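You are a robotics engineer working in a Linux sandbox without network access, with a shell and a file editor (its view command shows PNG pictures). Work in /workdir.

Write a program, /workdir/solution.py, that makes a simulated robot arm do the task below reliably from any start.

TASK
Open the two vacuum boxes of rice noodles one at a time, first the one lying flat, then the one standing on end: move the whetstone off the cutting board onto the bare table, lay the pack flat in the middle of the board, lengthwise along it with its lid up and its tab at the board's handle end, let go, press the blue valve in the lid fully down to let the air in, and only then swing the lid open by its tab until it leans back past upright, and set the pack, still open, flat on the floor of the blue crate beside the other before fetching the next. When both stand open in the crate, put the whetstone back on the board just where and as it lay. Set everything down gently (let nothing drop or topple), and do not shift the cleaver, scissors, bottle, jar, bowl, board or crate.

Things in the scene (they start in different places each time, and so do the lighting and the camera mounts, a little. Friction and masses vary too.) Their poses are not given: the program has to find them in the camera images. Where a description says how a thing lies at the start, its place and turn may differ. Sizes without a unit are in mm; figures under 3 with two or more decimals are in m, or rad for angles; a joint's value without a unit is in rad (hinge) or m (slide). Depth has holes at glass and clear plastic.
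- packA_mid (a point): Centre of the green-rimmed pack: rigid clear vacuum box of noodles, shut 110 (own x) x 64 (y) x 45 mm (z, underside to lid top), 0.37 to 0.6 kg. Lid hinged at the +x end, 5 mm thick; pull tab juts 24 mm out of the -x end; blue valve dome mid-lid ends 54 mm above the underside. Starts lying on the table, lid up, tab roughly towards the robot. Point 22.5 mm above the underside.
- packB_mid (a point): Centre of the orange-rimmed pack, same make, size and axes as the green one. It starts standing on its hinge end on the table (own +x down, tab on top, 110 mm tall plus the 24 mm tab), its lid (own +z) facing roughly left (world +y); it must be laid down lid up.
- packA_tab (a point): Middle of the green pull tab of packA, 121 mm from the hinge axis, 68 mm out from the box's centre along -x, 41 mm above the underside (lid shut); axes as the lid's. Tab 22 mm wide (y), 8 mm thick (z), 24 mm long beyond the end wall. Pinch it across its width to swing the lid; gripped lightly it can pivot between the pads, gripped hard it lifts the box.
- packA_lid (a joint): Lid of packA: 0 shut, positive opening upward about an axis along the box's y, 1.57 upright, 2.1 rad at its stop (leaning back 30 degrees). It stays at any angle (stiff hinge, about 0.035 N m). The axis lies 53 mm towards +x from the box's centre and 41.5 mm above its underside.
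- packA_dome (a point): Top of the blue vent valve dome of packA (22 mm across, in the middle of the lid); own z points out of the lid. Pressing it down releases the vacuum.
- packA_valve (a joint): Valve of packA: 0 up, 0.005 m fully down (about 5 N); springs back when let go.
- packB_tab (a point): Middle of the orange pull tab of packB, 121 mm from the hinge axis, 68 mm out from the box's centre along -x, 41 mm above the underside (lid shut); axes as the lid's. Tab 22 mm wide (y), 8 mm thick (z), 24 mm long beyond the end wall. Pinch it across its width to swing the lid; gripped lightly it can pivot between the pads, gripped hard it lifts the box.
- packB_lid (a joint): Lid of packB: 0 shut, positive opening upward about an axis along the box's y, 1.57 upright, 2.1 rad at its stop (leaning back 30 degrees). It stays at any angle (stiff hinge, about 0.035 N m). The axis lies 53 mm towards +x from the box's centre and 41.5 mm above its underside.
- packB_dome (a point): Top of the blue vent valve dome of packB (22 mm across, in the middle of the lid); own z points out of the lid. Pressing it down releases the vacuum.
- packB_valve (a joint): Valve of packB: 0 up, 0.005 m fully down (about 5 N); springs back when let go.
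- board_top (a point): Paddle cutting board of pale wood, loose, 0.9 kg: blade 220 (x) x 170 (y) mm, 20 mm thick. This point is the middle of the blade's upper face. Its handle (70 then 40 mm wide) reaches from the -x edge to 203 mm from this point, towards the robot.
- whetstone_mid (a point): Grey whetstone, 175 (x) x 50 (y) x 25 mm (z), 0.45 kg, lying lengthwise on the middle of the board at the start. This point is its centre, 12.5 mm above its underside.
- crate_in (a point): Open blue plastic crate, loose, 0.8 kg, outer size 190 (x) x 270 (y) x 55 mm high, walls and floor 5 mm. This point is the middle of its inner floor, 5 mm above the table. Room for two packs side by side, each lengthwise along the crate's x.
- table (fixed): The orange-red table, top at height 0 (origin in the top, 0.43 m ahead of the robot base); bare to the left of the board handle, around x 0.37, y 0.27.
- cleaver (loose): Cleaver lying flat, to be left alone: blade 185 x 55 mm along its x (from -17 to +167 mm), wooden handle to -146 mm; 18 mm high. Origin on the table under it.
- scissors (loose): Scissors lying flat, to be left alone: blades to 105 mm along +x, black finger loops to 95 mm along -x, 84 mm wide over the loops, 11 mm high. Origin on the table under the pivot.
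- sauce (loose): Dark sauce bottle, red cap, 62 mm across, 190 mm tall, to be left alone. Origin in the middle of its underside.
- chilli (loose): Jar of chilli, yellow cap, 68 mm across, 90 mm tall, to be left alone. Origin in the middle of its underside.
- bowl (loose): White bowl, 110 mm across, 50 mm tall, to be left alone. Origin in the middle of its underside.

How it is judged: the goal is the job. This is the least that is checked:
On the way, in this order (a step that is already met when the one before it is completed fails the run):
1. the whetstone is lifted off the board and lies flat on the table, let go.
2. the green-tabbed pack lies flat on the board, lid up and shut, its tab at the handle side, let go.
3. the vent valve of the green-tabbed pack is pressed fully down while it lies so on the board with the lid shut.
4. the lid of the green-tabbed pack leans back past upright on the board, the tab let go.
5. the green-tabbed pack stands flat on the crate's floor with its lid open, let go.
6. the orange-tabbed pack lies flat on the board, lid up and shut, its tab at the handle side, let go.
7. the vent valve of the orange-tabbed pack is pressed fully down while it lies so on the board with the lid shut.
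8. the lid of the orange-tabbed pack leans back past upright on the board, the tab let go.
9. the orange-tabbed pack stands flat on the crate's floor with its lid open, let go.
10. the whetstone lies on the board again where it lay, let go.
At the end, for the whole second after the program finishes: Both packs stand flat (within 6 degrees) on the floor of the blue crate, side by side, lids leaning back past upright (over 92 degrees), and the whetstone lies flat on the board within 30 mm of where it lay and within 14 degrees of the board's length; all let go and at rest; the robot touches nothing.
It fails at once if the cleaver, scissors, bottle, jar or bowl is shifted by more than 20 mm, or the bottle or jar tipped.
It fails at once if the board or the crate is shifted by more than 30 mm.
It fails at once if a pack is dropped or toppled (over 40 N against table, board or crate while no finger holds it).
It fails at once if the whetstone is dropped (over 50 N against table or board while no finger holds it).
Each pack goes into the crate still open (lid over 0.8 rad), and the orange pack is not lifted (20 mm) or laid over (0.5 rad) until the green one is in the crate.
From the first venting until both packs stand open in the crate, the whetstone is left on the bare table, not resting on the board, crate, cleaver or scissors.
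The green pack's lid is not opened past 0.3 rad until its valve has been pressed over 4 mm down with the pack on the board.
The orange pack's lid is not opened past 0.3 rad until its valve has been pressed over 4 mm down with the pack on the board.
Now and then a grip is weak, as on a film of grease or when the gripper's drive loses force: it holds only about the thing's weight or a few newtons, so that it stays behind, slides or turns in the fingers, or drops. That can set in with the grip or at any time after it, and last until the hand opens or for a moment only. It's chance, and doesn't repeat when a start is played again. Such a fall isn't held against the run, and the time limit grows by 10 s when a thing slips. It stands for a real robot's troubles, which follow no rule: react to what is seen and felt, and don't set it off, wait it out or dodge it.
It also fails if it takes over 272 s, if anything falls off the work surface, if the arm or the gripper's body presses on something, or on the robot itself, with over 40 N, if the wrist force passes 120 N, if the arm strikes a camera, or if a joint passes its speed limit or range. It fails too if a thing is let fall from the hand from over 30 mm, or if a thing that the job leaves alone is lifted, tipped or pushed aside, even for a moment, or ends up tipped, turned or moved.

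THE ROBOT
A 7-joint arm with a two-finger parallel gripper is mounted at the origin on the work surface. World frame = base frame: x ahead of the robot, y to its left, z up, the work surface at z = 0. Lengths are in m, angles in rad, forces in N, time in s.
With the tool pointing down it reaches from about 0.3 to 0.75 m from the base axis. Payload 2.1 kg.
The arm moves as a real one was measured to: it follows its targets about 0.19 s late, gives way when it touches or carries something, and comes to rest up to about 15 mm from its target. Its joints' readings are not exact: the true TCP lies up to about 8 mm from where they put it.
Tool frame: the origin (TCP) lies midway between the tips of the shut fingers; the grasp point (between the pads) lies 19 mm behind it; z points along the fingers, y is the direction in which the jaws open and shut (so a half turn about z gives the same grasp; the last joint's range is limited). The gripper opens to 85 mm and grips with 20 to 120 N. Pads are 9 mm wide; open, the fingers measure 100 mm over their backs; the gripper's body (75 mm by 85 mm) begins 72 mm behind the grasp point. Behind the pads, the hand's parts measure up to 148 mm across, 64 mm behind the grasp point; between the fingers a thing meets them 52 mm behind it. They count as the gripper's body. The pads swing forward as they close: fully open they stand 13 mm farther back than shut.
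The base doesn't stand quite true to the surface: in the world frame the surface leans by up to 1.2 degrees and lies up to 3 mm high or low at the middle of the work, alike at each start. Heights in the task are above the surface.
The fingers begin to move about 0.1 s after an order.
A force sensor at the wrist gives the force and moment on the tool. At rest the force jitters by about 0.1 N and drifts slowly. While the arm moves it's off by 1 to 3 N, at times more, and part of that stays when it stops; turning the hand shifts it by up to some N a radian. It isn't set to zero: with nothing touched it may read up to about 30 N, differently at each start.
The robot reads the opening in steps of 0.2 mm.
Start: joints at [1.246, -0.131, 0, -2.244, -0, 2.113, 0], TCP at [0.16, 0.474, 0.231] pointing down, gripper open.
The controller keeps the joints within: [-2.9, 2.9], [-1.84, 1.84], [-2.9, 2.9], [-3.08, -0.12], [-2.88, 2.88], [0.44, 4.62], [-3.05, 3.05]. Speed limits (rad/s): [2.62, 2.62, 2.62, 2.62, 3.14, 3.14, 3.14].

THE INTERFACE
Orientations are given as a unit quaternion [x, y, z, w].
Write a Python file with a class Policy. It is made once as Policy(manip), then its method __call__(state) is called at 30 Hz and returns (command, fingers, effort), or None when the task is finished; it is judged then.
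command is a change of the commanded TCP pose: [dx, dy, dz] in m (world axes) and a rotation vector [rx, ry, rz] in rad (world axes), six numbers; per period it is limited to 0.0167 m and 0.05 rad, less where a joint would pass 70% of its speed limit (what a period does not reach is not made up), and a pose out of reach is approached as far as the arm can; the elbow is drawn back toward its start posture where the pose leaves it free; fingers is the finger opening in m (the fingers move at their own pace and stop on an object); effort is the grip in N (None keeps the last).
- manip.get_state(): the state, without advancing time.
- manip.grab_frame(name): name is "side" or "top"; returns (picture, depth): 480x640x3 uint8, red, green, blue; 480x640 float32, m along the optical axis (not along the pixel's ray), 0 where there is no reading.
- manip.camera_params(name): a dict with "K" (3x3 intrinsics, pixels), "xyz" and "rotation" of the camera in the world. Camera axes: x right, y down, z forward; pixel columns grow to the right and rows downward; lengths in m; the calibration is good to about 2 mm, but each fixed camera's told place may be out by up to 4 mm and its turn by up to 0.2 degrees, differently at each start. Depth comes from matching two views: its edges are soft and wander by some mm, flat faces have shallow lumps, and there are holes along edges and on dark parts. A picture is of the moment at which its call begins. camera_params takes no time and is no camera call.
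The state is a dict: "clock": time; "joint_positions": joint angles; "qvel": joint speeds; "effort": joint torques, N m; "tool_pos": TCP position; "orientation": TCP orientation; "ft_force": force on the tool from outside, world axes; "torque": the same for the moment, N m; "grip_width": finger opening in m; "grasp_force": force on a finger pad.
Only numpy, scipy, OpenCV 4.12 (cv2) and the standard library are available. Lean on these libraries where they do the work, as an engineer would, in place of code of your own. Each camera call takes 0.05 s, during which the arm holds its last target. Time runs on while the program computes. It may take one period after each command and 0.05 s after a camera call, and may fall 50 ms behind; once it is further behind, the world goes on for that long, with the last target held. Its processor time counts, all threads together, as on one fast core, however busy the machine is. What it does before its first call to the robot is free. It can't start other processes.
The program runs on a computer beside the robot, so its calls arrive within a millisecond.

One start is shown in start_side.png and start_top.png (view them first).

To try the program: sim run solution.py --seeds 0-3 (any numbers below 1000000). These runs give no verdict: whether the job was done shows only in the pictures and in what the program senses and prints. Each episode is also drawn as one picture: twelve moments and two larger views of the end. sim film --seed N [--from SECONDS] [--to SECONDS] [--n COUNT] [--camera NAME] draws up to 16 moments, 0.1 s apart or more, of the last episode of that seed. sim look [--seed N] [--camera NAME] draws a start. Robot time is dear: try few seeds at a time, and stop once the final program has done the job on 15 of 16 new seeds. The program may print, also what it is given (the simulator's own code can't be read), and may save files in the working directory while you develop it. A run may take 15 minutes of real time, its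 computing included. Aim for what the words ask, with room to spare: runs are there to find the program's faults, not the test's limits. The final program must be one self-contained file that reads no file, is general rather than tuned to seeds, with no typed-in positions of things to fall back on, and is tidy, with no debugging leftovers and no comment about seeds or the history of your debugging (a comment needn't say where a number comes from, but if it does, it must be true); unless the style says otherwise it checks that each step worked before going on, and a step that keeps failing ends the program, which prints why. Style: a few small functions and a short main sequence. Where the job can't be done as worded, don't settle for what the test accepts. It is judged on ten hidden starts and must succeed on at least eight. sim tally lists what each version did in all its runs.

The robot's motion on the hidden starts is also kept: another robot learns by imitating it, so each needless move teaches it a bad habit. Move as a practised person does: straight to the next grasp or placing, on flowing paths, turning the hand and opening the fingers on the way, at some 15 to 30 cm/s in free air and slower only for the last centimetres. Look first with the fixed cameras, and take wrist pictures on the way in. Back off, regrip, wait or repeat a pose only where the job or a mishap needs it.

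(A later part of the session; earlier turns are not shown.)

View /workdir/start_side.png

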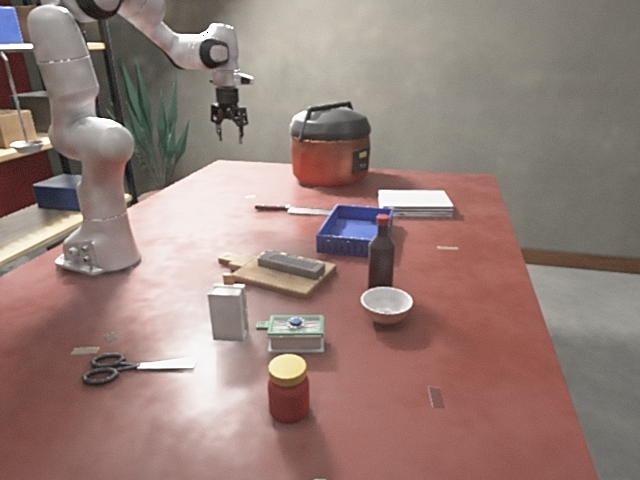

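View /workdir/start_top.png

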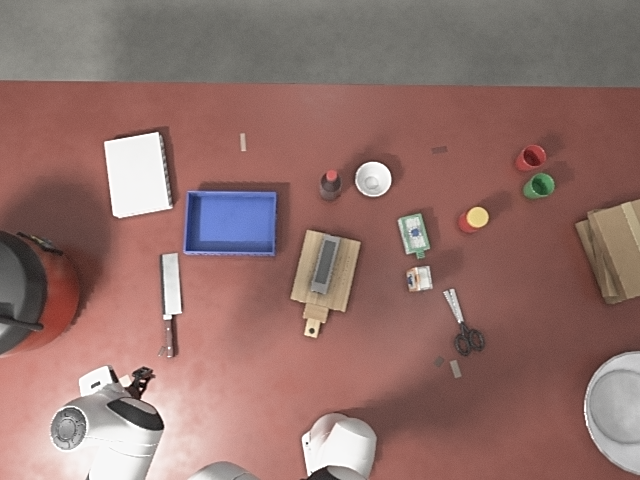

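```bash
cd /workdir && OMP_NUM_THREADS=1 python3 t10.py 2>&1 | tail -40; sim tally
```

```bash
cd /workdir && cat -n solution.py | sed -n 1,540p
```

```bash
cd /workdir && cat -n solution.py | sed -n 541,1100p
```

```text
Traceback (most recent call last):
  File "/workdir/t10.py", line 14, in <module>
    d=viz.load(i); o.clear(); t=time.process_time(); j=Job(M(d),d['state']); t=time.process_time()-t; s=j.scene; B=s.packs[1]; g=j.choose_grip(B)
                                                                                                                                 ^^^^^^^^^^^^^
AttributeError: 'Job' object has no attribute 'choose_grip'
version 1, cap.py: 28 runs, on seeds 0-27; peak wrist force 0 N, highest fall 0 mm, largest shift of a thing to be left alone 0 mm
version 2, sysid.py: 1 runs, on seeds 1; peak wrist force 1 N, highest fall 0 mm, largest shift of a thing to be left alone 0 mm
version 3, dev.py: 1 runs, on seeds 2; peak wrist force 22 N, highest fall 0 mm, largest shift of a thing to be left alone 262 mm
version 4, dev.py: 1 runs, on seeds 2; peak wrist force 9 N, highest fall 0 mm, largest shift of a thing to be left alone 0 mm
version 5, dev.py: 1 runs, on seeds 2; peak wrist force 14 N, highest fall 0 mm, largest shift of a thing to be left alone 266 mm
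version 6, dev.py: 1 runs, on seeds 2; peak wrist force 18 N, highest fall 0 mm, largest shift of a thing to be left alone 2 mm
version 7, dev.py: 4 runs, on seeds 12-15; peak wrist force 17 N, highest fall 0 mm, largest shift of a thing to be left alone 4 mm
version 8, dev.py: 4 runs, on seeds 3-6; peak wrist force 21 N, highest fall 52 mm, largest shift of a thing to be left alone 269 mm
version 9, dev.py: 4 runs, on seeds 7-10; peak wrist force 22 N, highest fall 58 mm, largest shift of a thing to be left alone 254 mm
The program as it stands hasn't run.
```

```text
     1	"""Open two vacuum boxes on a cutting board and stand them, open, in a crate.
     2	
     3	Poses are 4x4 matrices in the table frame (the world frame levelled on the table top);
     4	a thing's origin is the middle of its underside.  The steps are generators that yield
     5	one command per control period.  Job.next_step picks the first part of the job that is
     6	not yet done, so after a mishap the program looks again and carries on from there.
     7	"""
     8	from collections import Counter, deque
     9	from itertools import product
    10	
    11	import cv2
    12	import numpy as np
    13	from numpy.linalg import inv, norm
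    14	from scipy.ndimage import gaussian_filter1d
    15	from scipy.optimize import least_squares, minimize
    16	from scipy.spatial import cKDTree
    17	from scipy.spatial.transform import Rotation
    18	
    19	PERIOD = 1 / 30
    20	MOST_TRIES = 6
    21	
    22	
    23	class Mishap(Exception):
    24	    """A step did not work, and the scene has to be looked at afresh."""
    25	
    26	
    27	class Stuck(Exception):
    28	    """The job cannot go on."""
    29	
    30	
    31	# ------------------------------------------------------------------ poses
    32	
    33	def pose(x=0.0, y=0.0, z=0.0, yaw=0.0, pitch=0.0, roll=0.0):
    34	    T = np.eye(4)
    35	    T[:3, :3] = Rotation.from_euler("ZYX", [yaw, pitch, roll]).as_matrix()
    36	    T[:3, 3] = x, y, z
    37	    return T
    38	
    39	
    40	def from_quat(xyz, quat):
    41	    T = np.eye(4)
    42	    T[:3, :3], T[:3, 3] = Rotation.from_quat(quat).as_matrix(), xyz
    43	    return T
    44	
    45	
    46	def apply(T, points):
    47	    return np.asarray(points) @ T[:3, :3].T + T[:3, 3]
    48	
    49	
    50	def heading(T):
    51	    """Yaw of a thing, taken from its y axis so that it holds at any pitch."""
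    52	    return np.arctan2(-T[0, 1], T[1, 1])
    53	
    54	
    55	def pitch_of(T):
    56	    """How far a thing's x axis dips: 0 lying flat, pi/2 standing on its +x end."""
    57	    return np.arctan2(-T[2, 0], T[2, 2])
    58	
    59	
    60	def difference(A, B):
    61	    """The shift and rotation vector that lead from pose B to pose A."""
    62	    turn = Rotation.from_matrix(A[:3, :3] @ B[:3, :3].T)
    63	    return np.r_[A[:3, 3] - B[:3, 3], turn.as_rotvec()]
    64	
    65	
    66	def nudged(T, change):
    67	    """Pose T after a shift and a rotation vector, both in table axes."""
    68	    out = T.copy()
    69	    out[:3, 3] += change[:3]
    70	    out[:3, :3] = cv2.Rodrigues(np.array(change[3:], float))[0] @ T[:3, :3]
    71	    return out
    72	
    73	
    74	def raised(T, height):
    75	    return nudged(T, [0, 0, height, 0, 0, 0])
    76	
    77	
    78	def backed(hand, distance):
    79	    """A pose of the hand, drawn back along the tool's axis."""
    80	    return hand @ pose(z=-distance)
    81	
    82	
    83	def box_points(low, high, step=1.0):
    84	    """A grid of points that fills a box; by default only its corners."""
    85	    axes = [np.linspace(a, b, int((b - a) / step) + 2) for a, b in zip(low, high)]
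    86	    return np.array(list(product(*axes)))
    87	
    88	
    89	# ------------------------------------------------------------------ the things
    90	
    91	BOARD_TOP, CRATE_FLOOR, CRATE_RIM = 0.020, 0.005, 0.055
    92	BODY = (-0.055, -0.032, 0.0), (0.055, 0.032, 0.040)
    93	LID = (-0.055, -0.032, 0.040), (0.055, 0.032, 0.045)
    94	TAB = (-0.079, -0.011, 0.037), (-0.055, 0.011, 0.045)
    95	DOME = (-0.010, -0.010, 0.045), (0.010, 0.010, 0.052)
    96	HINGE, MIDDLE = pose(0.053, 0, 0.0415), pose(z=0.0225)
    97	TAB_WIDTH, DOME_TOP, VALVE_TRAVEL, VALVE_FORCE = 0.022, 0.054, 0.005, 5.0
    98	WEIGHT = 4.6  # of a pack or the whetstone, roughly
    99	LID_OPEN, LID_OPEN_ENOUGH = 1.97, 1.72
   100	
   101	
   102	def lid_frame(angle):
   103	    """Carries points of the shut lid to where they are at this lid angle."""
   104	    return HINGE @ pose(pitch=angle) @ inv(HINGE)
   105	
   106	
   107	class Thing:
   108	    def __init__(self, name, length, width, height):
   109	        self.name, self.length, self.width = name, length, width
   110	        box = (-length / 2, -width / 2, 0), (length / 2, width / 2, height)
   111	        self.corners, self.filling = box_points(*box), box_points(*box, 0.016)
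   112	        self.pose = None
   113	
   114	    def points(self):
   115	        return self.filling
   116	
   117	    def resting(self, T, level):
   118	        """Pose T, moved up or down until the thing touches a surface at this height."""
   119	        return raised(T, level - apply(T, self.corners)[:, 2].min())
   120	
   121	    def lies_at(self, goal, reach, turn):
   122	        off = difference(self.pose, goal)
   123	        return (norm(off[:2]) < reach and abs(off[2]) < 0.01
   124	                and norm(off[3:5]) < 0.09 and abs(off[5]) < turn)
   125	
   126	
   127	class Pack(Thing):
   128	    LID_POINTS = np.vstack([box_points(*part, 0.016) for part in (LID, TAB, DOME)])
   129	
   130	    def __init__(self, name):
   131	        super().__init__(name, 0.110, 0.064, 0.045)
   132	        self.lid, self.vented, self.opened = 0.0, False, False
   133	
   134	    def points(self):
   135	        return np.vstack([self.filling, apply(lid_frame(self.lid), self.LID_POINTS)])
   136	
   137	    def lid_freedom(self):
   138	        return " lid" if self.vented else ""
   139	
   140	
   141	# ------------------------------------------------------------------ seeing
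   142	
   143	WORK_MIDDLE = np.array([0.5, 0.0, 0.0])
   144	
   145	
   146	def in_reach(points):
   147	    x, y = points[..., 0], points[..., 1]
   148	    return (x > 0.2) & (x < 0.9) & (abs(y) < 0.62)
   149	
   150	
   151	def levelling(plane):
   152	    """The transform that brings a plane (slope in x, slope in y, height) to z = 0."""
   153	    tilt = pose(pitch=np.arctan(plane[0]), roll=-np.arctan(plane[1]))
   154	    return pose(*WORK_MIDDLE) @ tilt @ pose(*-WORK_MIDDLE[:2], -plane[2])
   155	
   156	
   157	class Camera:
   158	    """A fixed camera and its latest picture."""
   159	
   160	    def __init__(self, manip, name):
   161	        self.manip, self.name = manip, name
   162	        told = manip.camera_params(name)
   163	        self.K, self.T = told["K"], from_quat(told["xyz"], told["rotation"])
   164	        v, u = np.mgrid[:480, :640]
   165	        self.rays = (np.dstack([u, v, np.ones_like(u)]) @ inv(self.K).T).astype(np.float32)
   166	        self.rgb = self.depth = None
   167	
   168	    def snap(self):
   169	        self.rgb, self.depth = map(np.array, self.manip.grab_frame(self.name))
   170	
   171	    def points(self, where=np.s_[:]):
   172	        return apply(self.T, self.rays[where] * self.depth[where][..., None])
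   173	
   174	    def at_height(self, where, z):
   175	        """Where the rays of these pixels meet the height z."""
   176	        rays = self.rays[where] @ self.T[:3, :3].T
   177	        return self.T[:3, 3] + rays * ((z - self.T[2, 3]) / rays[..., 2:])
   178	
   179	    def project(self, points):
   180	        """Pixels (column, row) and depths of points."""
   181	        seen = apply(inv(self.T), points) @ self.K.T
   182	        return np.clip(seen[:, :2] / seen[:, 2:], 0, (639, 479)).round().astype(int), seen[:, 2]
   183	
   184	    def window(self, points, border, step=1):
   185	        """The part of the picture that holds these points and a border (in m) round them."""
   186	        uv, depth = self.project(points)
   187	        border = int(border * self.K[0, 0] / depth.mean())
   188	        (u0, v0), (u1, v1) = np.maximum(uv.min(0) - border, 0), uv.max(0) + border
   189	        return np.s_[v0:v1:step, u0:u1:step]
   190	
   191	    def level(self):
   192	        """Fit the table's plane, make it z = 0 for this camera, and return it."""
   193	        points = self.points(np.s_[::3, ::3])
   194	        points = points[in_reach(points) & (abs(points[..., 2]) < 0.03)]
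   195	        terms = np.c_[points[:, :2] - WORK_MIDDLE[:2], np.ones(len(points))]
   196	        on_table = np.ones(len(points), bool)
   197	        for tolerance in (0.010, 0.006, 0.005):
   198	            plane = np.linalg.lstsq(terms[on_table], points[on_table, 2], rcond=None)[0]
   199	            on_table = abs(points[:, 2] - terms @ plane) < tolerance
   200	        self.T = levelling(plane) @ self.T
   201	        return plane
   202	
   203	
   204	def height_map(top):
   205	    """Height for each pixel of the top camera; 0 in holes and out of reach."""
   206	    points = top.points()
   207	    height = np.where((top.depth > 0) & in_reach(points), points[..., 2], 0)
   208	    return cv2.medianBlur(height.astype(np.float32), 3)
   209	
   210	
   211	def wider_than(mask, pixels):
   212	    disc = cv2.getStructuringElement(cv2.MORPH_ELLIPSE, (pixels, pixels))
   213	    return cv2.morphologyEx(mask.astype(np.uint8), cv2.MORPH_OPEN, disc)
   214	
   215	
   216	def redness(rgb):
   217	    """Red minus blue: high on the table and the board, low on grey, negative on blue."""
   218	    return rgb[..., 0].astype(np.int16) - rgb[..., 2]
   219	
   220	
   221	def find_rectangle(top, mask, z, size, name):
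   222	    """(x, y, yaw) of the outline in the mask that best matches a rectangle at height z."""
   223	    size, found = np.array(size), []
   224	    for outline in cv2.findContours(mask, cv2.RETR_EXTERNAL, cv2.CHAIN_APPROX_NONE)[0]:
   225	        xy = top.at_height((outline[:, 0, 1], outline[:, 0, 0]), z)[:, :2]
   226	        middle, sides, degrees = cv2.minAreaRect(xy.astype(np.float32))
   227	        for turn, turned in ((0, sides), (90, sides[::-1])):
   228	            found.append((abs(turned - size).max(), xy, [*middle, np.radians(degrees + turn)]))
   229	    misfit, xy, guess = min(found, key=lambda f: f[0], default=(np.inf, None, None))
   230	    if misfit > 0.04:
   231	        raise Stuck(f"cannot see the {name}")
   232	
   233	    def off_edge(p):
   234	        return (abs((xy - p[:2]) @ pose(yaw=p[2])[:2, :2]) - size / 2).max(1) - p[3]
   235	
   236	    x, y, yaw, _ = least_squares(off_edge, [*guess, 0], loss="soft_l1", f_scale=0.002).x
   237	    return x, y, (yaw + np.pi / 2) % np.pi - np.pi / 2
   238	
   239	
   240	def find_board(top, height):
   241	    blade = wider_than((height > 0.010) & (height < 0.06) & (redness(top.rgb) > -25), 29)
   242	    x, y, yaw = find_rectangle(top, blade, BOARD_TOP, (0.22, 0.17), "board")
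   243	    return pose(x, y, BOARD_TOP, yaw)
   244	
   245	
   246	def find_crate(top):
   247	    blue = (redness(top.rgb) < -25) & in_reach(top.at_height(np.s_[:], 0))
   248	    x, y, yaw = find_rectangle(top, wider_than(blue, 5), 0.8 * CRATE_RIM, (0.19, 0.27), "crate")
   249	    return pose(x, y, CRATE_FLOOR, yaw)
   250	
   251	
   252	def find_stone(top, height):
   253	    grey = wider_than((abs(redness(top.rgb)) < 22) & (height > 0.012) & (height < 0.08), 7)
   254	    x, y, _ = find_rectangle(top, grey, 0.035, (0.175, 0.05), "whetstone")
   255	    z = np.median(height[top.window([[x, y, 0.035]], 0.015)])
   256	    x, y, yaw = find_rectangle(top, grey, z, (0.175, 0.05), "whetstone")
   257	    return pose(x, y, z - 0.025, yaw)
   258	
   259	
   260	def stone_seen_at(cameras, T):
   261	    """Whether the depth pictures show the whetstone's upper face where pose T has it."""
   262	    face, beyond = apply(T, box_points((-0.075, -0.015, 0.025), (0.075, 0.015, 0.025), 0.01)), []
   263	    for camera in cameras:
   264	        uv, expected = camera.project(face)
   265	        beyond.append(camera.depth[uv[:, 1], uv[:, 0]] - expected)
   266	    beyond = np.concatenate(beyond)
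   267	    in_view = beyond[beyond > -0.05]
   268	    return len(in_view) > 0 and np.mean(abs(in_view) < 0.012) > 0.75
   269	
   270	
   271	def pack_views(cameras, points, border, step=1):
   272	    """Each camera's pose, rays and depths in a window round these points."""
   273	    windows = [(camera, camera.window(points, border, step)) for camera in cameras]
   274	    return [(c.T, c.rays[w].reshape(-1, 3).T.copy(), c.depth[w].ravel()) for c, w in windows]
   275	
   276	
   277	def cast_on_pack(camera_pose, rays, T, lid):
   278	    """Depth at which each ray meets a pack (inf if it misses), and whether it is clear there."""
   279	    nearest = np.full(rays.shape[1], np.inf, np.float32)
   280	    clear = np.zeros(rays.shape[1], bool)
   281	    for frame, parts in ((T, [BODY]), (T @ lid_frame(lid), [LID, TAB, DOME])):
   282	        M = (inv(frame) @ camera_pose).astype(np.float32)
   283	        eye, along = M[:3, 3:], M[:3, :3] @ rays + 1e-12
   284	        for part in parts:
   285	            a, b = (np.float32(part)[..., None] - eye) / along
   286	            enter = np.minimum(a, b).max(0)
   287	            hit = (enter < np.maximum(a, b).min(0)) & (enter < nearest)
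   288	            nearest[hit], clear[hit] = enter[hit], False
   289	            x, y, z = abs(eye + along[:, hit] * enter[hit])
   290	            if part is BODY:  # clear but for the noodles, which show at its open top
   291	                clear[hit] = (x > 0.053) | (y > 0.030) | (z < 0.001)
   292	            elif part is LID:  # a clear window between the rim and the valve's collar
   293	                clear[hit] = (x < 0.0475) & (y < 0.0245) & (np.hypot(x, y) > 0.0195)
   294	    return nearest, clear
   295	
   296	
   297	def pack_score(views, T, lid):
   298	    """Votes for less votes against a pack at pose T, and the match (1 is perfect, 0 is none).
   299	    Clear parts should be holes in the depth; the rest should lie at the measured depth."""
   300	    score, cast, in_view = 0.0, 1e-9, 0.0
   301	    for camera_pose, rays, depth in views:
   302	        nearest, clear = cast_on_pack(camera_pose, rays, T, lid)
   303	        hit = np.isfinite(nearest)
   304	        nearest, clear, hole, depth = nearest[hit], clear[hit], depth[hit] == 0, depth[hit]
   305	        shown = hole | (depth > nearest - 0.02)
   306	        agrees = np.where(clear, hole, ~hole & (depth < nearest + 0.02))
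   307	        weight = np.where(clear, 1.0, np.where(hole, 0.3, 0.6))  # edges leave holes too
   308	        votes = weight * shown * nearest ** 2
   309	        score += np.where(agrees, votes, -votes).sum()
   310	        cast += votes.sum()
   311	        in_view = max(in_view, shown.sum() / max(hit.sum(), 100))
   312	    return score, score / cast * min(1, in_view / 0.6)
   313	
   314	
   315	FIT_STEPS = dict(x=0.008, y=0.008, z=0.008, yaw=0.12, pitch=0.15, roll=0.15, lid=0.08)
   316	
   317	
   318	def fit_pack(cameras, pack, T, free):
   319	    """Refine the named freedoms (keys of FIT_STEPS) of a pack near pose T.
   320	    Returns its pose, its lid angle and the match (1 is perfect, 0 is none)."""
   321	    middle, free = T @ MIDDLE, free.split()
   322	    lids = np.linspace(0, 2.1, 22) if "lid" in free else [pack.lid]
   323	    tabs = [apply(lid_frame(lid), TAB[0]) for lid in lids]
   324	    views = pack_views(cameras, apply(T, np.vstack([pack.corners, tabs])), 0.03)
   325	    rough_lid = max(lids, key=lambda lid: pack_score(views, T, lid)[0])
   326	    flat = pose(*middle[:3, 3], heading(T))
   327	    rest = inv(flat) @ T
   328	
   329	    def candidate(steps):
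   330	        change = {name: step * FIT_STEPS[name] for name, step in zip(free, steps)}
   331	        lid = np.clip(rough_lid + change.pop("lid", 0), 0, 2.1)
   332	        return flat @ pose(**change) @ rest, lid
   333	
   334	    simplex = np.vstack([np.zeros(len(free)), np.eye(len(free))])
   335	    best = minimize(lambda steps: -pack_score(views, *candidate(steps))[0], simplex[0],
   336	                    method="Nelder-Mead", options=dict(initial_simplex=simplex, xatol=0.06,
   337	                                                       fatol=20, maxfev=40 * len(free))).x
   338	    return *candidate(best), pack_score(views, *candidate(best))[1]
   339	
   340	
   341	def blank_out(camera, pack):
   342	    """Make a pack of known pose count as something in the way, not as a pack to be found."""
   343	    window = camera.window(apply(pack.pose, pack.points()), 0.01)
   344	    rays = camera.rays[window]
   345	    nearest, _ = cast_on_pack(camera.T, rays.reshape(-1, 3).T, pack.pose, pack.lid)
   346	    camera.depth[window][np.isfinite(nearest).reshape(rays.shape[:2])] = 0.1
   347	
   348	
   349	def hole_patches(top, count=4):
   350	    """Places (x, y) of the largest patches of holes in the top camera's depth."""
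   351	    plan = top.at_height(np.s_[:], 0.06)
   352	    holes = wider_than((top.depth == 0) & in_reach(plan), 3)
   353	    density, places = cv2.blur(np.float32(holes), (25, 25)), []
   354	    for _ in range(count):
   355	        u, v = cv2.minMaxLoc(density)[3]
   356	        places.append(plan[v, u, :2])
   357	        cv2.circle(density, (u, v), 25, 0, -1)
   358	    return places
   359	
   360	
   361	def match_pack(top, height, pack, T, reach):
   362	    """Slide the holes and heights that a pack at pose T would show over the top camera's
   363	    depth, up to `reach` each way.  Returns the best correlation and the pose that gives it."""
   364	    points = apply(T, pack.points())
   365	    small, large = top.window(points, 0.006), top.window(points, reach)
   366	    rays = top.rays[small]
   367	    nearest, clear = cast_on_pack(top.T, rays.reshape(-1, 3).T, T, pack.lid)
   368	    solid = np.isfinite(nearest) & ~clear
   369	    template = np.float32([clear, solid]).T.reshape(*rays.shape[:2], 2)
   370	    seen = np.float32(np.dstack([top.depth[large] == 0, (height[large] > 0.027) & (height[large] < 0.2)]))
   371	    _, score, _, (u, v) = cv2.minMaxLoc(cv2.matchTemplate(seen, template, cv2.TM_CCOEFF_NORMED))
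   372	    was, now = top.at_height(([small[0].start, large[0].start + v],
   373	                              [small[1].start, large[1].start + u]), points[:, 2].mean())
   374	    return score, pose(*(now - was)) @ T
   375	
   376	
   377	def best_matches(top, height, pack, guesses, reach, count):
   378	    matches = sorted((match_pack(top, height, pack, T, reach) for T in guesses), key=lambda m: -m[0])
   379	    return [T for _, T in matches[:count]]
   380	
   381	
   382	def best_fit(cameras, pack, guesses, free):
   383	    return max((fit_pack(cameras, pack, T, free) for T in guesses), key=lambda fit: fit[2])
   384	
   385	
   386	def hand_error(side, hand):
   387	    """Where the camera sees the hand, less where it is believed to be, from the two
   388	    cylinders behind the fingers.  Nothing is learnt along the tool's axis."""
   389	    window = side.window(apply(hand, [[0, 0, -0.14], [0, 0, -0.26]]), 0.06)
   390	    seen = apply(inv(hand), side.points(window).reshape(-1, 3))
   391	    behind, radius = -seen[:, 2], np.where(seen[:, 2] > -0.2, 0.0375, 0.044)
   392	    on_hand = (((behind > 0.148) & (behind < 0.174) | (behind > 0.234) & (behind < 0.248))
   393	               & (norm(seen[:, :2], axis=1) < radius + 0.014))
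   394	    if on_hand.sum() < 150:
   395	        return np.zeros(3)
   396	    xy, radius = seen[on_hand, :2], radius[on_hand]
   397	    fit = least_squares(lambda c: norm(xy - c, axis=1) - radius, [0, 0],
   398	                        loss="soft_l1", f_scale=0.001)
   399	    return hand[:3, :2] @ fit.x
   400	
   401	
   402	# ------------------------------------------------------------------ moving
   403	
   404	FAST, BRISK, SLOW, CREEP, TURN_RATE = 0.27, 0.15, 0.08, 0.025, 1.25
   405	OPEN, GRIP_FORCE = 0.085, 70.0
   406	DOWN = pose(roll=np.pi)
   407	LEAN = 0.12  # the most the wrist may lean towards the base: more brings it near a singularity
   408	PAD_MIDDLE = pose(z=-0.025)  # in the tool frame, with the fingers on a pack or the whetstone
   409	
   410	# The arm: modified Denavit-Hartenberg rows (a, d, alpha), and a model of how it follows its
   411	# targets, fitted to free motion: springs and dampers at the joints and at the flange.
   412	LINKS = [(0, 0.333, 0), (0, 0, -np.pi / 2), (0, 0.316, np.pi / 2), (0.0825, 0, np.pi / 2),
   413	         (-0.0825, 0.384, -np.pi / 2), (0, 0, np.pi / 2), (0.088, 0, np.pi / 2)]
   414	JOINT_STIFFNESS = np.array([40, 30, 50, 25, 35, 25, 10])
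   415	JOINT_DAMPING = np.array([5.0, 7.2, 5.8, 5.9, 3.6, 2.5, 1.25])
   416	JOINT_INERTIA = np.array([0.55, 0.85, 0.4, 0.2, 0.1, 0.1, 0.045])
   417	JOINT_FRICTION = np.array([0.6, 0.85, 0.55, 0.75, 0.85, 0.55, 0.38])
   418	FLANGE_STIFFNESS, FLANGE_DAMPING, FLANGE_MASS = np.repeat([[400, 15], [37, 2], [4, 0]], 3, axis=1)
   419	FLANGE, WRIST = (0, 0, -0.191), (0, 0, -0.298)  # in the tool frame
   420	ELBOW_PULL = 0.022 * np.array([0, 1, 1, 1, 1, 1, 0])  # per period, towards the start posture
   421	
   422	
   423	def jacobians(joints, points):
   424	    """The arm's Jacobian at each of these points on the hand."""
   425	    T, columns = np.eye(4), []
   426	    for (a, d, alpha), angle in zip(LINKS, joints):
   427	        c, s, ca, sa = np.cos(angle), np.sin(angle), np.cos(alpha), np.sin(alpha)
   428	        T = T @ [[c, -s, 0, a], [s * ca, c * ca, -sa, -d * sa],
   429	                 [s * sa, c * sa, ca, d * ca], [0, 0, 0, 1]]
   430	        columns.append(T[:3, 2:])
   431	    axes, origins = np.array(columns).transpose(2, 0, 1)
   432	    return [np.hstack([np.cross(axes, point - origins), axes]).T for point in points]
   433	
   434	
   435	def smooth_path(start, legs):
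   436	    """One pose per period along legs of (pose, speed[, action]), with the corners rounded.
   437	    Also returns the actions, keyed by the period in which their legs end."""
   438	    ease = 7
   439	    path, actions = [start] * ease, {}
   440	    for goal, speed, *action in legs:
   441	        begin, change = path[-1], difference(goal, path[-1])
   442	        wrist = norm(apply(goal, WRIST) - apply(begin, WRIST))
   443	        seconds = max(norm(change[:3]) / speed, norm(change[3:]) / TURN_RATE, wrist / FAST)
   444	        count = int(seconds / PERIOD) + 1
   445	        path += [nudged(begin, change * (k + 1) / count) for k in range(count)]
   446	        if action:
   447	            actions[len(path) - 1] = action[0]
   448	    path = gaussian_filter1d(path + [path[-1]] * ease, ease / 2, axis=0, mode="nearest", radius=ease)
   449	    u, _, vt = np.linalg.svd(path[:, :3, :3])
   450	    path[:, :3, :3], path[:, 3] = u @ vt, (0, 0, 0, 1)
   451	    return path, actions
   452	
   453	
   454	class Arm:
   455	    """Makes the hand follow poses in the table frame, in spite of lag, friction and load."""
   456	
   457	    def __init__(self, state, to_table):
   458	        self.to_table, self.offset, self.used_offset = to_table, np.zeros(3), np.zeros(3)
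   459	        self.forces, self.widths, self.pad_forces = deque(maxlen=8), deque(maxlen=4), deque(maxlen=4)
   460	        self.sense(state)
   461	        self.sent, self.targets = self.read, deque([self.hand] * 4, maxlen=4)
   462	        self.trim, self.direction, self.load = np.zeros(6), np.zeros(7), 0.0
   463	        self.posture = state["joint_positions"]
   464	        self.opening = OPEN
   465	
   466	    def sense(self, state):
   467	        self.state = state
   468	        self.read = self.to_table @ from_quat(state["tool_pos"], state["orientation"])
   469	        self.forces.append(state["ft_force"])
   470	        self.widths.append(state["grip_width"])
   471	        self.pad_forces.append(state["grasp_force"])
   472	
   473	    @property
   474	    def hand(self):
   475	        """The hand's pose as the joints give it, corrected by what was seen and felt."""
   476	        return nudged(self.read, [*self.offset, 0, 0, 0])
   477	
   478	    @property
   479	    def target(self):
   480	        return self.targets[-1]
   481	
   482	    @property
   483	    def width(self):
   484	        return self.widths[-1]
   485	
   486	    def force(self, periods=3):
   487	        return np.mean(list(self.forces)[-periods:], axis=0)
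   488	
   489	    def fingers(self, opening):
   490	        """Order an opening.  A light pinch is an opening a little under the thing's width."""
   491	        self.opening = opening
   492	
   493	    def lead(self, target):
   494	        """How far the command must lead the target to overcome damping, inertia, friction
   495	        and the load."""
   496	        joints = self.state["joint_positions"]
   497	        tool = from_quat(self.state["tool_pos"], self.state["orientation"])
   498	        J, F = jacobians(joints, apply(tool, [(0, 0, 0), FLANGE]))
   499	        inverse = J.T @ inv(J @ J.T + 1e-4 * np.eye(6))
   500	        twist = difference(target, self.target) / PERIOD
   501	        drift = (np.eye(7) - inverse @ J) @ (ELBOW_PULL * (self.posture - joints)) / PERIOD
   502	        speed = inverse @ twist + drift
   503	        gain = inverse @ (twist - difference(self.target, self.targets[-2]) / PERIOD) / PERIOD
   504	        self.direction = np.clip(self.direction + speed * PERIOD / 0.001, -1, 1)
   505	        torque = (JOINT_DAMPING * speed + JOINT_INERTIA * gain + JOINT_FRICTION * self.direction
   506	                  + F.T @ (FLANGE_DAMPING * (F @ speed) + FLANGE_MASS * (F @ gain)) + J[2] * self.load)
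   507	        stiffness = np.diag(JOINT_STIFFNESS) + (F.T * FLANGE_STIFFNESS) @ F
   508	        return J @ np.linalg.solve(stiffness, torque)
   509	
   510	    def command(self, target):
   511	        """This period's command: the target, its lead, and feedback on the error against
   512	        the target of 0.1 s ago, which is the one the arm is acting on."""
   513	        lead = self.lead(target)
   514	        self.targets.append(target)
   515	        self.used_offset += 0.2 * (self.offset - self.used_offset)
   516	        offset = np.r_[self.used_offset, 0, 0, 0]
   517	        error = difference(self.targets[0], self.read) - offset
   518	        limit = np.repeat([0.08, 0.25], 3)
   519	        self.trim = np.clip(self.trim + 2.0 * PERIOD * error, -limit, limit)
   520	        change = difference(nudged(target, lead + 0.4 * error + self.trim - offset), self.sent)
   521	        change /= max(1, norm(change[:3]) / 0.0165, norm(change[3:]) / 0.049)
   522	        self.sent = nudged(self.sent, change)
   523	        return (change.reshape(2, 3) @ self.to_table[:3, :3]).ravel(), self.opening, GRIP_FORCE
   524	
   525	    def halt(self, at):
   526	        self.targets.extend([at] * 4)
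   527	
   528	    def move(self, legs, until=lambda: False):
   529	        """Follow the legs; stop early, and return True, if `until` or a leg's action says so."""
   530	        path, actions = smooth_path(self.target, legs)
   531	        missed = 0
   532	        for k, target in enumerate(path):
   533	            if until() or (k in actions and actions[k]()):
   534	                self.halt(self.target)
   535	                return True
   536	            if missed > 0:  # keep to the timetable after a camera call
   537	                missed -= 1
   538	                self.targets.append(target)
   539	                continue
   540	            clock = self.state["clock"]
```

```text
   541	            yield self.command(target)
   542	            missed = min(round((self.state["clock"] - clock) / PERIOD - 1.1), 3)
   543	        return False
   544	
   545	    def hold(self, seconds, until=lambda: False):
   546	        for _ in range(round(seconds / PERIOD)):
   547	            if until():
   548	                return
   549	            yield self.command(self.target)
   550	
   551	    def holds(self):
   552	        return max(self.pad_forces) > 0.4
   553	
   554	    def fingers_stopped(self):
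   555	        return np.ptp(self.widths) < 0.0007
   556	
   557	
   558	class Touch:
   559	    """The force on the hand since `zero` was called; none before that."""
   560	
   561	    def __init__(self, arm):
   562	        self.arm, self.base, self.trim = arm, None, arm.trim
   563	
   564	    def zero(self):
   565	        self.base, self.trim = self.arm.force(8), self.arm.trim
   566	
   567	    def ease_off(self):
   568	        """Stop pressing: drop the feedback that has built up against the contact."""
   569	        self.arm.halt(self.arm.hand)
   570	        self.arm.trim, self.arm.load = self.trim, 0.0
   571	
   572	    def along(self, direction=(0, 0, 1)):
   573	        return 0.0 if self.base is None else (self.arm.force() - self.base) @ direction
   574	
   575	
   576	def hand_balls(opening):
   577	    """The hand and wrist as balls (x, y, z, radius) in the tool frame."""
   578	    jaw = opening / 2 + 0.004
   579	    finger = [(jaw, -0.012, 0.007), (jaw, -0.03, 0.007), (jaw, -0.05, 0.009),
   580	              (jaw + 0.007, -0.085, 0.021), (0.05, -0.115, 0.021)]
   581	    body = [(-0.11, 0.034), (-0.15, 0.04), (-0.18, 0.04), (-0.215, 0.046), (-0.25, 0.046),
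   582	            (-0.3, 0.06), (-0.35, 0.06)]
   583	    wrist_grip = [(0.03, 0.06, -0.21, 0.025), (0.06, 0.03, -0.21, 0.025), (0.05, 0.05, -0.21, 0.022)]
   584	    return np.array([(0, side * y, z, r) for side in (-1, 1) for y, z, r in finger]
   585	                    + [(0, 0, z, r) for z, r in body] + wrist_grip)
   586	
   587	
   588	def clearances(trees, balls, poses):
   589	    """For each pose of the hand, the least gap between its balls and the obstacles."""
   590	    centres = np.array([apply(T, balls[:, :3]) for T in poses])
   591	    nearest = np.min([tree.query(centres, distance_upper_bound=0.1)[0] for tree in trees], axis=0)
   592	    return (np.minimum(nearest, 0.1) - balls[:, 3]).min(1)
   593	
   594	
   595	def route(trees, balls, start, goal, margin=0.022):
   596	    """Legs from start to goal: straight if that is clear, else the shortest clear detour."""
   597	    change = difference(goal, start)
   598	    sideways = np.array([-change[1], change[0], 0]) / max(norm(change[:2]), 1e-6)
   599	    shares, best = np.linspace(0, 1, 13)[1:-1], (np.inf, None)
   600	    for rise, bow in product((0, 0.03, 0.06, 0.1, 0.15), (0, 0.04, -0.04, 0.08, -0.08)):
   601	        bulge = np.r_[bow * sideways + (0, 0, rise), 0, 0, 0]
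   602	        poses = [nudged(start, change * s + bulge * np.sin(np.pi * s) ** 0.6) for s in shares]
   603	        places = np.array([T[:3, 3] for T in [start, *poses, goal]])
   604	        cost = norm(np.diff(places, axis=0), axis=1).sum() + 0.3 * rise
   605	        if cost < best[0]:
   606	            cost += 8 * np.maximum(margin - clearances(trees, balls, poses), 0).sum()
   607	            best = min(best, (cost, poses), key=lambda option: option[0])
   608	    return [(T, FAST) for T in best[1][1::2]]
   609	
   610	
   611	def grip_at(x, z, lean):
   612	    """The hand's pose in a thing's frame with the pads' middle at (x, 0, z) and the wrist
   613	    leaning towards the thing's -x."""
   614	    return pose(x, 0, z, pitch=-lean) @ DOWN @ inv(PAD_MIDDLE)
   615	
   616	
   617	def lean_of(grip):
   618	    return np.arctan2(grip[0, 2], -grip[2, 2])
   619	
   620	
   621	def landing(thing, held, goal):
   622	    """Poses of the upright hand that set the held thing's lowest edge down at the goal and
   623	    then let it pivot flat about that edge between the pads, and the pose it is left in.
   624	    A thing that hangs too steeply for that is stood on its end."""
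   625	    grip = inv(held)
   626	    lean = np.clip(lean_of(grip), -LEAN, LEAN)
   627	    tilt = lean_of(grip) - lean
   628	    edge = pose(np.copysign(thing.length / 2, tilt))
   629	    final, place = (np.pi / 2, goal @ pose(-0.025)) if tilt > 1.15 else (0, goal @ edge)
   630	    poses = []
   631	    for angle in np.linspace(final, tilt, 1 + round(abs(tilt - final) / 0.12))[::-1]:
   632	        x, _, z = (pose(pitch=angle) @ inv(edge) @ grip @ PAD_MIDDLE)[:3, 3]
   633	        poses.append(place @ grip_at(x, z, lean))
   634	    return poses, place @ pose(pitch=final) @ inv(edge)
   635	
   636	
   637	def at_tab(pack, angle):
   638	    """The hand's pose with the fingertips on the tab, at this lid angle."""
   639	    share = angle / LID_OPEN
   640	    tab = pose(*apply(lid_frame(angle), (-0.069, 0, 0.041)), pitch=0.27 * share - LEAN)
   641	    return pack.pose @ tab @ DOWN @ pose(z=0.006 - 0.003 * share)
   642	
   643	
   644	def choose_grip(scene, thing):
   645	    """The hand's pose in the thing's frame.  A standing pack is taken near its top, with
   646	    the hand leaning over as far towards its lid's side as the things around allow."""
   647	    if thing is scene.stone:
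   648	        return grip_at(0, 0.031, 0)
   649	    if pitch_of(thing.pose) < np.pi / 4:
   650	        return grip_at(0, 0.029, LEAN * thing.vented)
   651	    obstacles, balls = scene.obstacles(but=thing), hand_balls(OPEN)
   652	
   653	    def room(grip):
   654	        poses = [backed(thing.pose @ grip, back) for back in (0, 0.03, 0.06)]
   655	        return min(clearances(obstacles, balls, poses).min(), 0.02)
   656	
   657	    grip = max((grip_at(-0.038, 0.028, lean) for lean in np.radians([40, 47, 54, 61, 68, 90])), key=room)
   658	    if room(grip) < 0:
   659	        raise Stuck(f"no room for the hand at the {thing.name}")
   660	    return grip
   661	
   662	
   663	def lifted_way(scene, thing, held, start, touchdown, goal):
   664	    """Legs that lift the held thing just clear of board or crate and bring it over the goal."""
   665	    now, load = start @ held, apply(held, thing.points())
   666	    over_rim = CRATE_FLOOR in [scene.level_at(*T[:2, 3]) for T in (now, goal)]
   667	    height = (CRATE_RIM if over_rim else BOARD_TOP) + 0.024
   668	    out = raised(start, max(height - apply(now, thing.corners)[:, 2].min(), 0))
   669	    above = raised(touchdown, height - goal[2, 3])
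   670	    if abs(pitch_of(above @ held)) > 0.3:  # leave it room to swing down, should the grip weaken
   671	        swing = norm(apply(inv(PAD_MIDDLE) @ held, thing.corners)[:, ::2], axis=1).max()
   672	        above = raised(above, max(height - 0.012 + swing - (above @ PAD_MIDDLE)[2, 3], 0))
   673	    balls = np.vstack([hand_balls(thing.width), np.c_[load, np.zeros(len(load))]])
   674	    return [(out, BRISK), *route(scene.obstacles(but=thing), balls, out, above), (above, FAST)]
   675	
   676	
   677	# ------------------------------------------------------------------ the scene
   678	
   679	class Scene:
   680	    """Where everything is believed to be."""
   681	
   682	    def __init__(self, manip):
   683	        self.top, self.side = self.cameras = Camera(manip, "top"), Camera(manip, "side")
   684	        self.stone = Thing("whetstone", 0.175, 0.050, 0.025)
   685	        self.packs = Pack("green pack"), Pack("orange pack")
   686	        self.snap()
   687	        self.to_table = levelling(np.mean([camera.level() for camera in self.cameras], axis=0))
   688	        height = height_map(self.top)
   689	        self.find_packs(height)
   690	        self.board, self.crate = find_board(self.top, height), find_crate(self.top)
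   691	        self.stone.pose = self.stone_home = self.stone.resting(find_stone(self.top, height), BOARD_TOP)
   692	        self.fixed = self.map_obstacles(height)
   693	        self.parking = self.find_parking(height)
   694	
   695	    def snap(self):
   696	        for camera in self.cameras:
   697	            camera.snap()
   698	
   699	    def find_packs(self, height):
   700	        """Find the lying and the standing pack, and bring the top camera into line with the
   701	        side camera, which is the one that watches the hand."""
   702	        patches, shifts = hole_patches(self.top), []
   703	        for pack, pitch in zip(self.packs, (0, np.pi / 2)):
   704	            guesses = [pack.resting(pose(*patch, 0, pitch + yaw, pitch) @ inv(MIDDLE), 0)
   705	                       for patch in patches for yaw in np.linspace(-0.75, 0.75, 9)]
   706	            guesses = best_matches(self.top, height, pack, guesses, 0.05, 3)
   707	            pack.pose, _, match = best_fit([self.top], pack, guesses, "x y yaw")
   708	            if match < 0.5:
   709	                raise Stuck(f"cannot see the {pack.name}")
   710	            shifts.append(difference(fit_pack([self.side], pack, pack.pose, "x y")[0], pack.pose))
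   711	        shift = pose(*np.mean(shifts, axis=0)[:3])
   712	        self.top.T = shift @ self.top.T
   713	        for pack in self.packs:
   714	            pack.pose = fit_pack(self.cameras, pack, shift @ pack.pose, "x y yaw")[0]
   715	
   716	    def map_obstacles(self, height):
   717	        """Points of all that stays put, filled down to the table."""
   718	        points = self.top.points((height > 0.012) & (height < 0.21) & (self.top.depth > 0))
   719	        for thing in (self.stone, *self.packs):
   720	            tree = cKDTree(apply(thing.pose, thing.points())[:, :2])
   721	            points = points[tree.query(points[:, :2], distance_upper_bound=0.022)[0] > 0.022]
   722	        points = points[(points[:, 0] > 0.28) & (points[:, 2] < 0.21)]
   723	        points = np.vstack([points - (0, 0, drop) for drop in np.arange(0, 0.2, 0.012)])
   724	        cells = np.round(points[points[:, 2] > 0.01] / 0.006).astype(int)
   725	        cells = cells[np.unique(cells @ (1 << 20, 1 << 10, 1), return_index=True)[1]]
   726	        blade = apply(self.board, box_points((-0.11, -0.085, 0), (0.11, 0.085, 0), 0.01))
   727	        return cKDTree(np.vstack([cells * 0.006, blade]))
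   728	
   729	    def find_parking(self, height):
   730	        """A bare spot for the whetstone, to the left of the board's handle."""
   731	        taken = cKDTree(self.top.points(wider_than(height > 0.008, 3) > 0)[:, :2])
   732	        outline = self.stone.filling[self.stone.filling[:, 2] == 0]
   733	        home = self.stone_home
   734	
   735	        def merit(spot):
   736	            room = taken.query(apply(spot, outline)[:, :2], distance_upper_bound=0.05)[0].min()
   737	            return min(room, 0.05) - 0.1 * norm(difference(spot, home)[:2])
   738	
   739	        spots = [pose(home[0, 3] - back, home[1, 3] + left, 0, heading(home))
   740	                 for back, left in product(np.arange(0.06, 0.2, 0.02), np.arange(0.2, 0.31, 0.02))]
   741	        return max((spot for spot in spots if spot[0, 3] > 0.33), key=merit)
   742	
   743	    def obstacles(self, but=None):
   744	        things = [thing for thing in (self.stone, *self.packs) if thing is not but]
   745	        return self.fixed, cKDTree(np.vstack([apply(t.pose, t.points()) for t in things]))
   746	
   747	    def level_at(self, x, y):
   748	        """Height of the surface that a thing would lie on here."""
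   749	        for frame, half in ((self.board, (0.11, 0.085)), (self.crate, (0.09, 0.13))):
   750	            if (abs(apply(inv(frame), [x, y, 0])[:2]) < half).all():
   751	                return frame[2, 3]
   752	        return 0.0
   753	
   754	    def on_board(self, pack):
   755	        return pack.lies_at(self.board, *((0.03, 0.25) if pack.vented else (0.015, 0.12)))
   756	
   757	    def in_crate(self, pack):
   758	        """Whether a pack stands flat and lengthwise in the crate, leaving room for the next."""
   759	        if not pack.lies_at(self.crate, 0.11, 0.3):
   760	            return False
   761	        across = apply(inv(self.crate) @ pack.pose, pack.corners)[:, 1]
   762	        return pack is self.packs[-1] or across.min() > 0.005 or across.max() < -0.005
   763	
   764	    def slot(self, pack):
   765	        """The far half of the crate for the first pack, and the half left free for the second."""
   766	        first = self.packs[0]
   767	        side = 1 if pack is first else -np.sign((inv(self.crate) @ first.pose)[1, 3])
   768	        return self.crate @ pose(-0.008, 0.054 * side)
   769	
   770	    def moved_in_hand(self, thing, hand, held):
   771	        """A held pack's new pose in the hand if the side picture shows that it has moved."""
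   772	        if thing is self.stone:
   773	            return None
   774	        believed, pads = hand @ held, hand @ PAD_MIDDLE
   775	        views = pack_views([self.side], apply(believed, thing.points()), 0.07, step=2)
   776	        guess = max((pads @ pose(pitch=turn) @ inv(pads) @ believed for turn in np.linspace(-1, 1, 11)),
   777	                    key=lambda T: pack_score(views, T, thing.lid)[0])
   778	        T, _, match = fit_pack([self.side], thing, guess, "x z pitch")
   779	        off = difference(T @ MIDDLE, believed @ MIDDLE)
   780	        moved = match > 0.45 and (norm(off[:3]) > 0.01 or norm(off[3:]) > 0.15)
   781	        return inv(hand) @ T if moved else None
   782	
   783	    def confirm(self, thing, cameras):
   784	        """Whether the latest pictures show the thing about where it is believed to be.
   785	        A pack's pose and lid angle are brought up to date."""
   786	        if thing is self.stone:
   787	            return stone_seen_at(cameras, thing.pose)
   788	        T, lid, match = fit_pack(cameras, thing, thing.pose, "x y yaw" + thing.lid_freedom())
   789	        if match > 0.4:
   790	            thing.pose, thing.lid = T, lid
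   791	        return match > 0.4
   792	
   793	    def search(self, thing, near):
   794	        """Find a thing that got away somewhere near a place."""
   795	        if thing is self.stone:
   796	            thing.pose = find_stone(self.top, height_map(self.top))
   797	            return
   798	        other = next(pack for pack in self.packs if pack is not thing)
   799	        for camera in self.cameras:
   800	            blank_out(camera, other)
   801	        stances = product(np.arange(24) * np.pi / 12, (0,) if thing.lid > 1 else (0, np.pi / 2))
   802	        guesses = [thing.resting(pose(*near[:2], 0, *stance) @ inv(MIDDLE), 0) for stance in stances]
   803	        guesses = [thing.resting(T, self.level_at(*(T @ MIDDLE)[:2, 3]))
   804	                   for T in best_matches(self.top, height_map(self.top), thing, guesses, 0.15, 6)]
   805	        settled = best_fit(self.cameras, thing, guesses, "x y yaw" + thing.lid_freedom())
   806	        T = best_fit(self.cameras, thing, [settled[0], *guesses[:3]], "x y z yaw pitch roll")[0]
   807	        askew = fit_pack(self.cameras, thing, T, "x y z yaw pitch roll" + thing.lid_freedom())
   808	        T, lid, match = askew if askew[2] > settled[2] + 0.06 else settled
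   809	        if match < 0.4 or abs(T[2, 1]) > 0.6:
   810	            raise Stuck(f"the {thing.name} is lost, or lies so that it cannot be gripped")
   811	        thing.pose, thing.lid = T, lid
   812	
   813	
   814	# ------------------------------------------------------------------ the job
   815	
   816	class Job:
   817	    def __init__(self, manip, state):
   818	        self.scene = Scene(manip)
   819	        self.arm = Arm(state, self.scene.to_table)
   820	        self.unchecked = None  # the thing last set down, until it has been seen there
   821	        self.way_out = 0.0  # how far the hand must draw back before it can travel
   822	        self.sightings = 0
   823	
   824	    def run(self):
   825	        tries = Counter()
   826	        while step := self.next_step():
   827	            action, thing, *details = step
   828	            what = f"{action.__name__} ({thing.name})"
   829	            tries[what] += 1
   830	            if tries[what] > MOST_TRIES:
   831	                raise Stuck(f"{what} keeps failing")
   832	            try:
   833	                yield from action(thing, *details)
   834	            except Mishap as mishap:
   835	                reason, strayed = mishap.args
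   836	                print(f"{what}: {reason}")
   837	                yield from self.recover(strayed)
   838	
   839	    def next_step(self):
   840	        """The first part of the job that is not done, or None."""
   841	        scene, stone = self.scene, self.scene.stone
   842	        for pack in scene.packs:
   843	            if pack.opened and scene.in_crate(pack):
   844	                if pack.lid > LID_OPEN_ENOUGH:
   845	                    continue
   846	                return self.open_lid, pack
   847	            if not stone.lies_at(scene.parking, 0.03, 0.3):
   848	                return self.transfer, stone, scene.parking
   849	            if pack.opened and pack.lid > LID_OPEN_ENOUGH:
   850	                return self.transfer, pack, scene.slot(pack)
   851	            if not scene.on_board(pack):
   852	                return self.transfer, pack, scene.board
   853	            return (self.open_lid, pack) if pack.vented else (self.press_valve, pack)
   854	        if not stone.lies_at(scene.stone_home, 0.01, 0.08):
   855	            return self.transfer, stone, scene.stone_home
   856	        return (self.withdraw, stone) if self.way_out else None
   857	
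   858	    # -- the steps
   859	
   860	    def transfer(self, thing, goal):
   861	        """Pick a thing up and lay it flat at the goal."""
   862	        if self.unchecked is thing:
   863	            yield from self.withdraw(thing)
   864	        yield from self.reach(thing, thing.pose @ choose_grip(self.scene, thing), OPEN, 0.06)
   865	        yield from self.close_on(thing, thing.width, 0)
   866	        grip = inv(thing.pose) @ self.arm.hand  # but the fingers centre and square the thing
   867	        held = inv(pose(grip[0, 3], 0, grip[2, 3], pitch=-lean_of(grip)) @ DOWN)
   868	        while held is not None:
   869	            held = yield from self.carry(thing, held, goal)
   870	        yield from self.let_go(0.08, 0.065)
   871	
   872	    def press_valve(self, pack):
   873	        """Press the valve with the shut fingertips, feeling it give and then stop."""
   874	        arm, touch, heights = self.arm, Touch(self.arm), []
   875	        above = pack.pose @ pose(z=DOME_TOP + 0.018) @ DOWN
   876	        if self.unchecked is pack:  # just let go: shut the fingers while rising past the lid
   877	            yield from arm.move([(backed(arm.target, 0.042), BRISK, lambda: arm.fingers(0)), (above, BRISK)])
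   878	        else:
   879	            yield from arm.move(self.travel(above, 0))
   880	        self.sight_hand()
   881	        self.unchecked, self.way_out = None, 0.02
   882	        self.check(pack, [self.scene.side])
   883	        if not self.scene.on_board(pack):
   884	            print(f"the {pack.name} is not in the middle of the board")
   885	            return
   886	        yield from arm.hold(1.0, until=lambda: arm.width < 0.003)
   887	        dome = pack.pose @ pose(z=DOME_TOP) @ DOWN
   888	
   889	        def pressed():
   890	            if arm.pad_forces[-1] < 0.3:
   891	                heights.clear()
   892	            arm.load = -VALVE_FORCE if heights else 0.0
   893	            heights.append(arm.hand[2, 3])
   894	            return touch.along() > 2 * VALVE_FORCE
   895	
   896	        touch.zero()
   897	        yield from arm.move([(backed(dome, 0.007), SLOW), (backed(dome, -0.035), CREEP)], until=pressed)
   898	        yield from arm.hold(0.1)
   899	        pack.vented = touch.along() > VALVE_FORCE and heights[0] - arm.hand[2, 3] > 0.7 * VALVE_TRAVEL
   900	        if pack.vented:  # the valve's stop also tells the fingertips' true height
   901	            arm.offset[2] += dome[2, 3] - VALVE_TRAVEL - arm.hand[2, 3]
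   902	        else:
   903	            print(f"the valve of the {pack.name} was not felt to give")
   904	        touch.ease_off()
   905	
   906	    def open_lid(self, pack):
   907	        """Pinch the tab lightly and swing it round the hinge, letting it pivot in the pads."""
   908	        arm, touch = self.arm, Touch(self.arm)
   909	        if self.unchecked is pack:
   910	            yield from self.withdraw(pack)
   911	        yield from self.reach(pack, at_tab(pack, pack.lid), 0.045, 0.025)
   912	        yield from self.close_on(pack, TAB_WIDTH, TAB_WIDTH - 0.0006)
   913	        touch.zero()
   914	        arc = [(at_tab(pack, angle), 0.13) for angle in np.linspace(pack.lid, LID_OPEN, 12)[1:]]
   915	        if (yield from arm.move(arc, until=lambda: not arm.holds())):
   916	            print(f"the tab of the {pack.name} slipped from the fingers")
   917	        touch.ease_off()
   918	        yield from self.let_go(OPEN, 0.025)
   919	        self.sight_hand()
   920	        self.check(pack, [self.scene.side])
   921	        pack.opened = pack.opened or pack.lid > LID_OPEN_ENOUGH
   922	
   923	    def withdraw(self, thing):
   924	        """Lift the hand clear, and see that the thing lies where it was put."""
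   925	        yield from self.arm.move([(backed(self.arm.target, 0.1), FAST)])
   926	        self.unchecked, self.way_out = None, 0.0
   927	        self.scene.snap()
   928	        self.check(thing, self.scene.cameras)
   929	
   930	    def recover(self, thing):
   931	        """Open the hand, take it out of the cameras' way, and find the thing again."""
   932	        arm, near = self.arm, thing.pose[:3, 3]
   933	        yield from self.let_go(OPEN, 0.08)
   934	        bearing = np.arctan2(near[1], near[0])
   935	        aside = pose(yaw=bearing + (0.9 if bearing < 0.15 else -0.9)) @ pose(0.38, 0, 0.25) @ DOWN
   936	        yield from arm.move(self.travel(aside, OPEN))
   937	        self.scene.snap()
   938	        self.scene.search(thing, near)
   939	        if self.unchecked is thing:
   940	            self.unchecked = None
   941	
   942	    # -- parts of steps
   943	
   944	    def sight_hand(self):
   945	        """Take a side picture, and correct the hand's believed position by it."""
   946	        self.scene.side.snap()
   947	        self.sightings += 1
   948	        self.arm.offset += hand_error(self.scene.side, self.arm.hand) * max(1 / self.sightings, 0.35)
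   949	
   950	    def check(self, thing, cameras):
   951	        if not self.scene.confirm(thing, cameras):
   952	            raise Mishap(f"the {thing.name} is not where it should be", thing)
   953	
   954	    def travel(self, goal, opening):
   955	        """Legs that draw the empty hand back and take it to the goal, setting the fingers."""
   956	        out, self.way_out = backed(self.arm.target, self.way_out), 0.0
   957	        between = route(self.scene.obstacles(), hand_balls(opening), out, goal)
   958	        return [(out, BRISK, lambda: self.arm.fingers(opening)), *between, (goal, FAST, self.sight_hand)]
   959	
   960	    def reach(self, thing, goal, opening, depth):
   961	        """Bring the open fingers round a thing, the last `depth` along the tool's axis."""
   962	        arm, touch = self.arm, Touch(self.arm)
   963	        near = norm(difference(backed(goal, depth), arm.target)[:3]) < 0.1
   964	        legs = self.travel(backed(goal, depth), opening)
   965	        if near and opening - arm.width > 0.06:  # too short a way for the fingers to open on
   966	            yield from arm.move(legs)
   967	            yield from arm.hold(1.0, until=lambda: arm.width > opening - 0.01)
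   968	            legs = []
   969	        legs += [(backed(goal, depth * 0.6), BRISK, touch.zero), (goal, SLOW)]
   970	        self.way_out = depth
   971	        if (yield from arm.move(legs, until=lambda: touch.along(-goal[:3, 2]) > 7)):
   972	            touch.ease_off()
   973	            if norm(difference(goal, arm.hand)[:3]) > 0.25 * depth:
   974	                raise Mishap("the fingers met something on the way in", thing)
   975	
   976	    def close_on(self, thing, width, opening):
   977	        """Close the fingers, using the time to check on the thing last set down."""
   978	        arm = self.arm
   979	        arm.fingers(opening)
   980	        yield from arm.hold(PERIOD)
   981	        self.sight_hand()
   982	        last, self.unchecked = self.unchecked, None
   983	        if last:
   984	            self.scene.top.snap()
   985	            self.check(last, self.scene.cameras)
   986	        yield from arm.hold(1.5, until=lambda: arm.width < width + 0.008 and arm.fingers_stopped())
   987	        if abs(arm.width - width) > 0.006 or not arm.holds():
   988	            raise Mishap(f"no grip, with the fingers {arm.width * 1000:.0f} mm apart", thing)
   989	
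   990	    def carry(self, thing, held, goal):
   991	        """Take the held thing to the goal and set it down by feel.  Stops short and returns
   992	        the thing's new pose in the hand if it is seen to have moved there."""
   993	        arm, start, touch, moved = self.arm, self.arm.target, Touch(self.arm), None
   994	        poses, resting = landing(thing, held, goal)
   995	
   996	        def look():
   997	            nonlocal moved
   998	            self.sight_hand()
   999	            moved = self.scene.moved_in_hand(thing, arm.hand, held)
  1000	            return moved is not None
  1001	
  1002	        def gives_way():
  1003	            lifted = difference(arm.hand @ held @ MIDDLE, thing.pose @ MIDDLE)[:3]
  1004	            return norm(lifted) < 0.012 and arm.opening == 0 and arm.pad_forces[-1] < GRIP_FORCE / 2
  1005	
  1006	        def landed():
  1007	            if arm.width < thing.width - 0.008 or not arm.holds():
  1008	                thing.pose = arm.hand @ held
  1009	                raise Mishap("it slipped from the fingers", thing)
  1010	            if touch.along() > 3:
  1011	                arm.fingers(thing.width - 0.0004)  # loose enough to pivot
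  1012	            low = arm.hand[2, 3] < poses[-1][2, 3] + 0.006
  1013	            return touch.along() > (22 if not low else 12 if len(poses) > 1 else 7)
  1014	
  1015	        *legs, above = lifted_way(self.scene, thing, held, start, poses[0], goal)
  1016	        legs += [(*above, look), (raised(poses[0], 0.010), BRISK, touch.zero), (poses[0], CREEP),
  1017	                 *[(T, SLOW) for T in poses[1:]], (raised(poses[-1], -0.03), CREEP)]
  1018	        arm.load = WEIGHT
  1019	        if not (yield from arm.move(legs, until=lambda: gives_way() or landed())):
  1020	            raise Stuck(f"nothing is felt under the {thing.name}")
  1021	        if moved is not None:
  1022	            print(f"the {thing.name} has moved in the fingers")
  1023	            return moved
  1024	        if gives_way():
  1025	            print(f"the grip on the {thing.name} gave way at the lift")
  1026	            touch.zero()
  1027	            arm.load = 0.0
  1028	            yield from arm.move([(start, SLOW)], until=lambda: touch.along() > 8)
  1029	        else:
  1030	            thing.pose = resting
  1031	        touch.ease_off()
  1032	        self.unchecked = thing
  1033	        return None
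  1034	
  1035	    def let_go(self, opening, way_out):
  1036	        arm = self.arm
  1037	        wide = min(arm.width + 0.010, opening - 0.002)
  1038	        arm.fingers(opening)
  1039	        arm.load, self.way_out = 0.0, way_out
  1040	        yield from arm.hold(1.0, until=lambda: arm.width > wide)
  1041	
  1042	
  1043	class Policy:
  1044	    def __init__(self, manip):
  1045	        self.manip, self.job, self.steps = manip, None, None
  1046	
  1047	    def __call__(self, state):
  1048	        try:
  1049	            if self.job is None:
  1050	                self.job = Job(self.manip, state)
  1051	                self.steps = self.job.run()
  1052	            self.job.arm.sense(state)
  1053	            return next(self.steps, None)
  1054	        except Stuck as reason:
  1055	            print(f"Stopped: {reason}")
  1056	            return None
```

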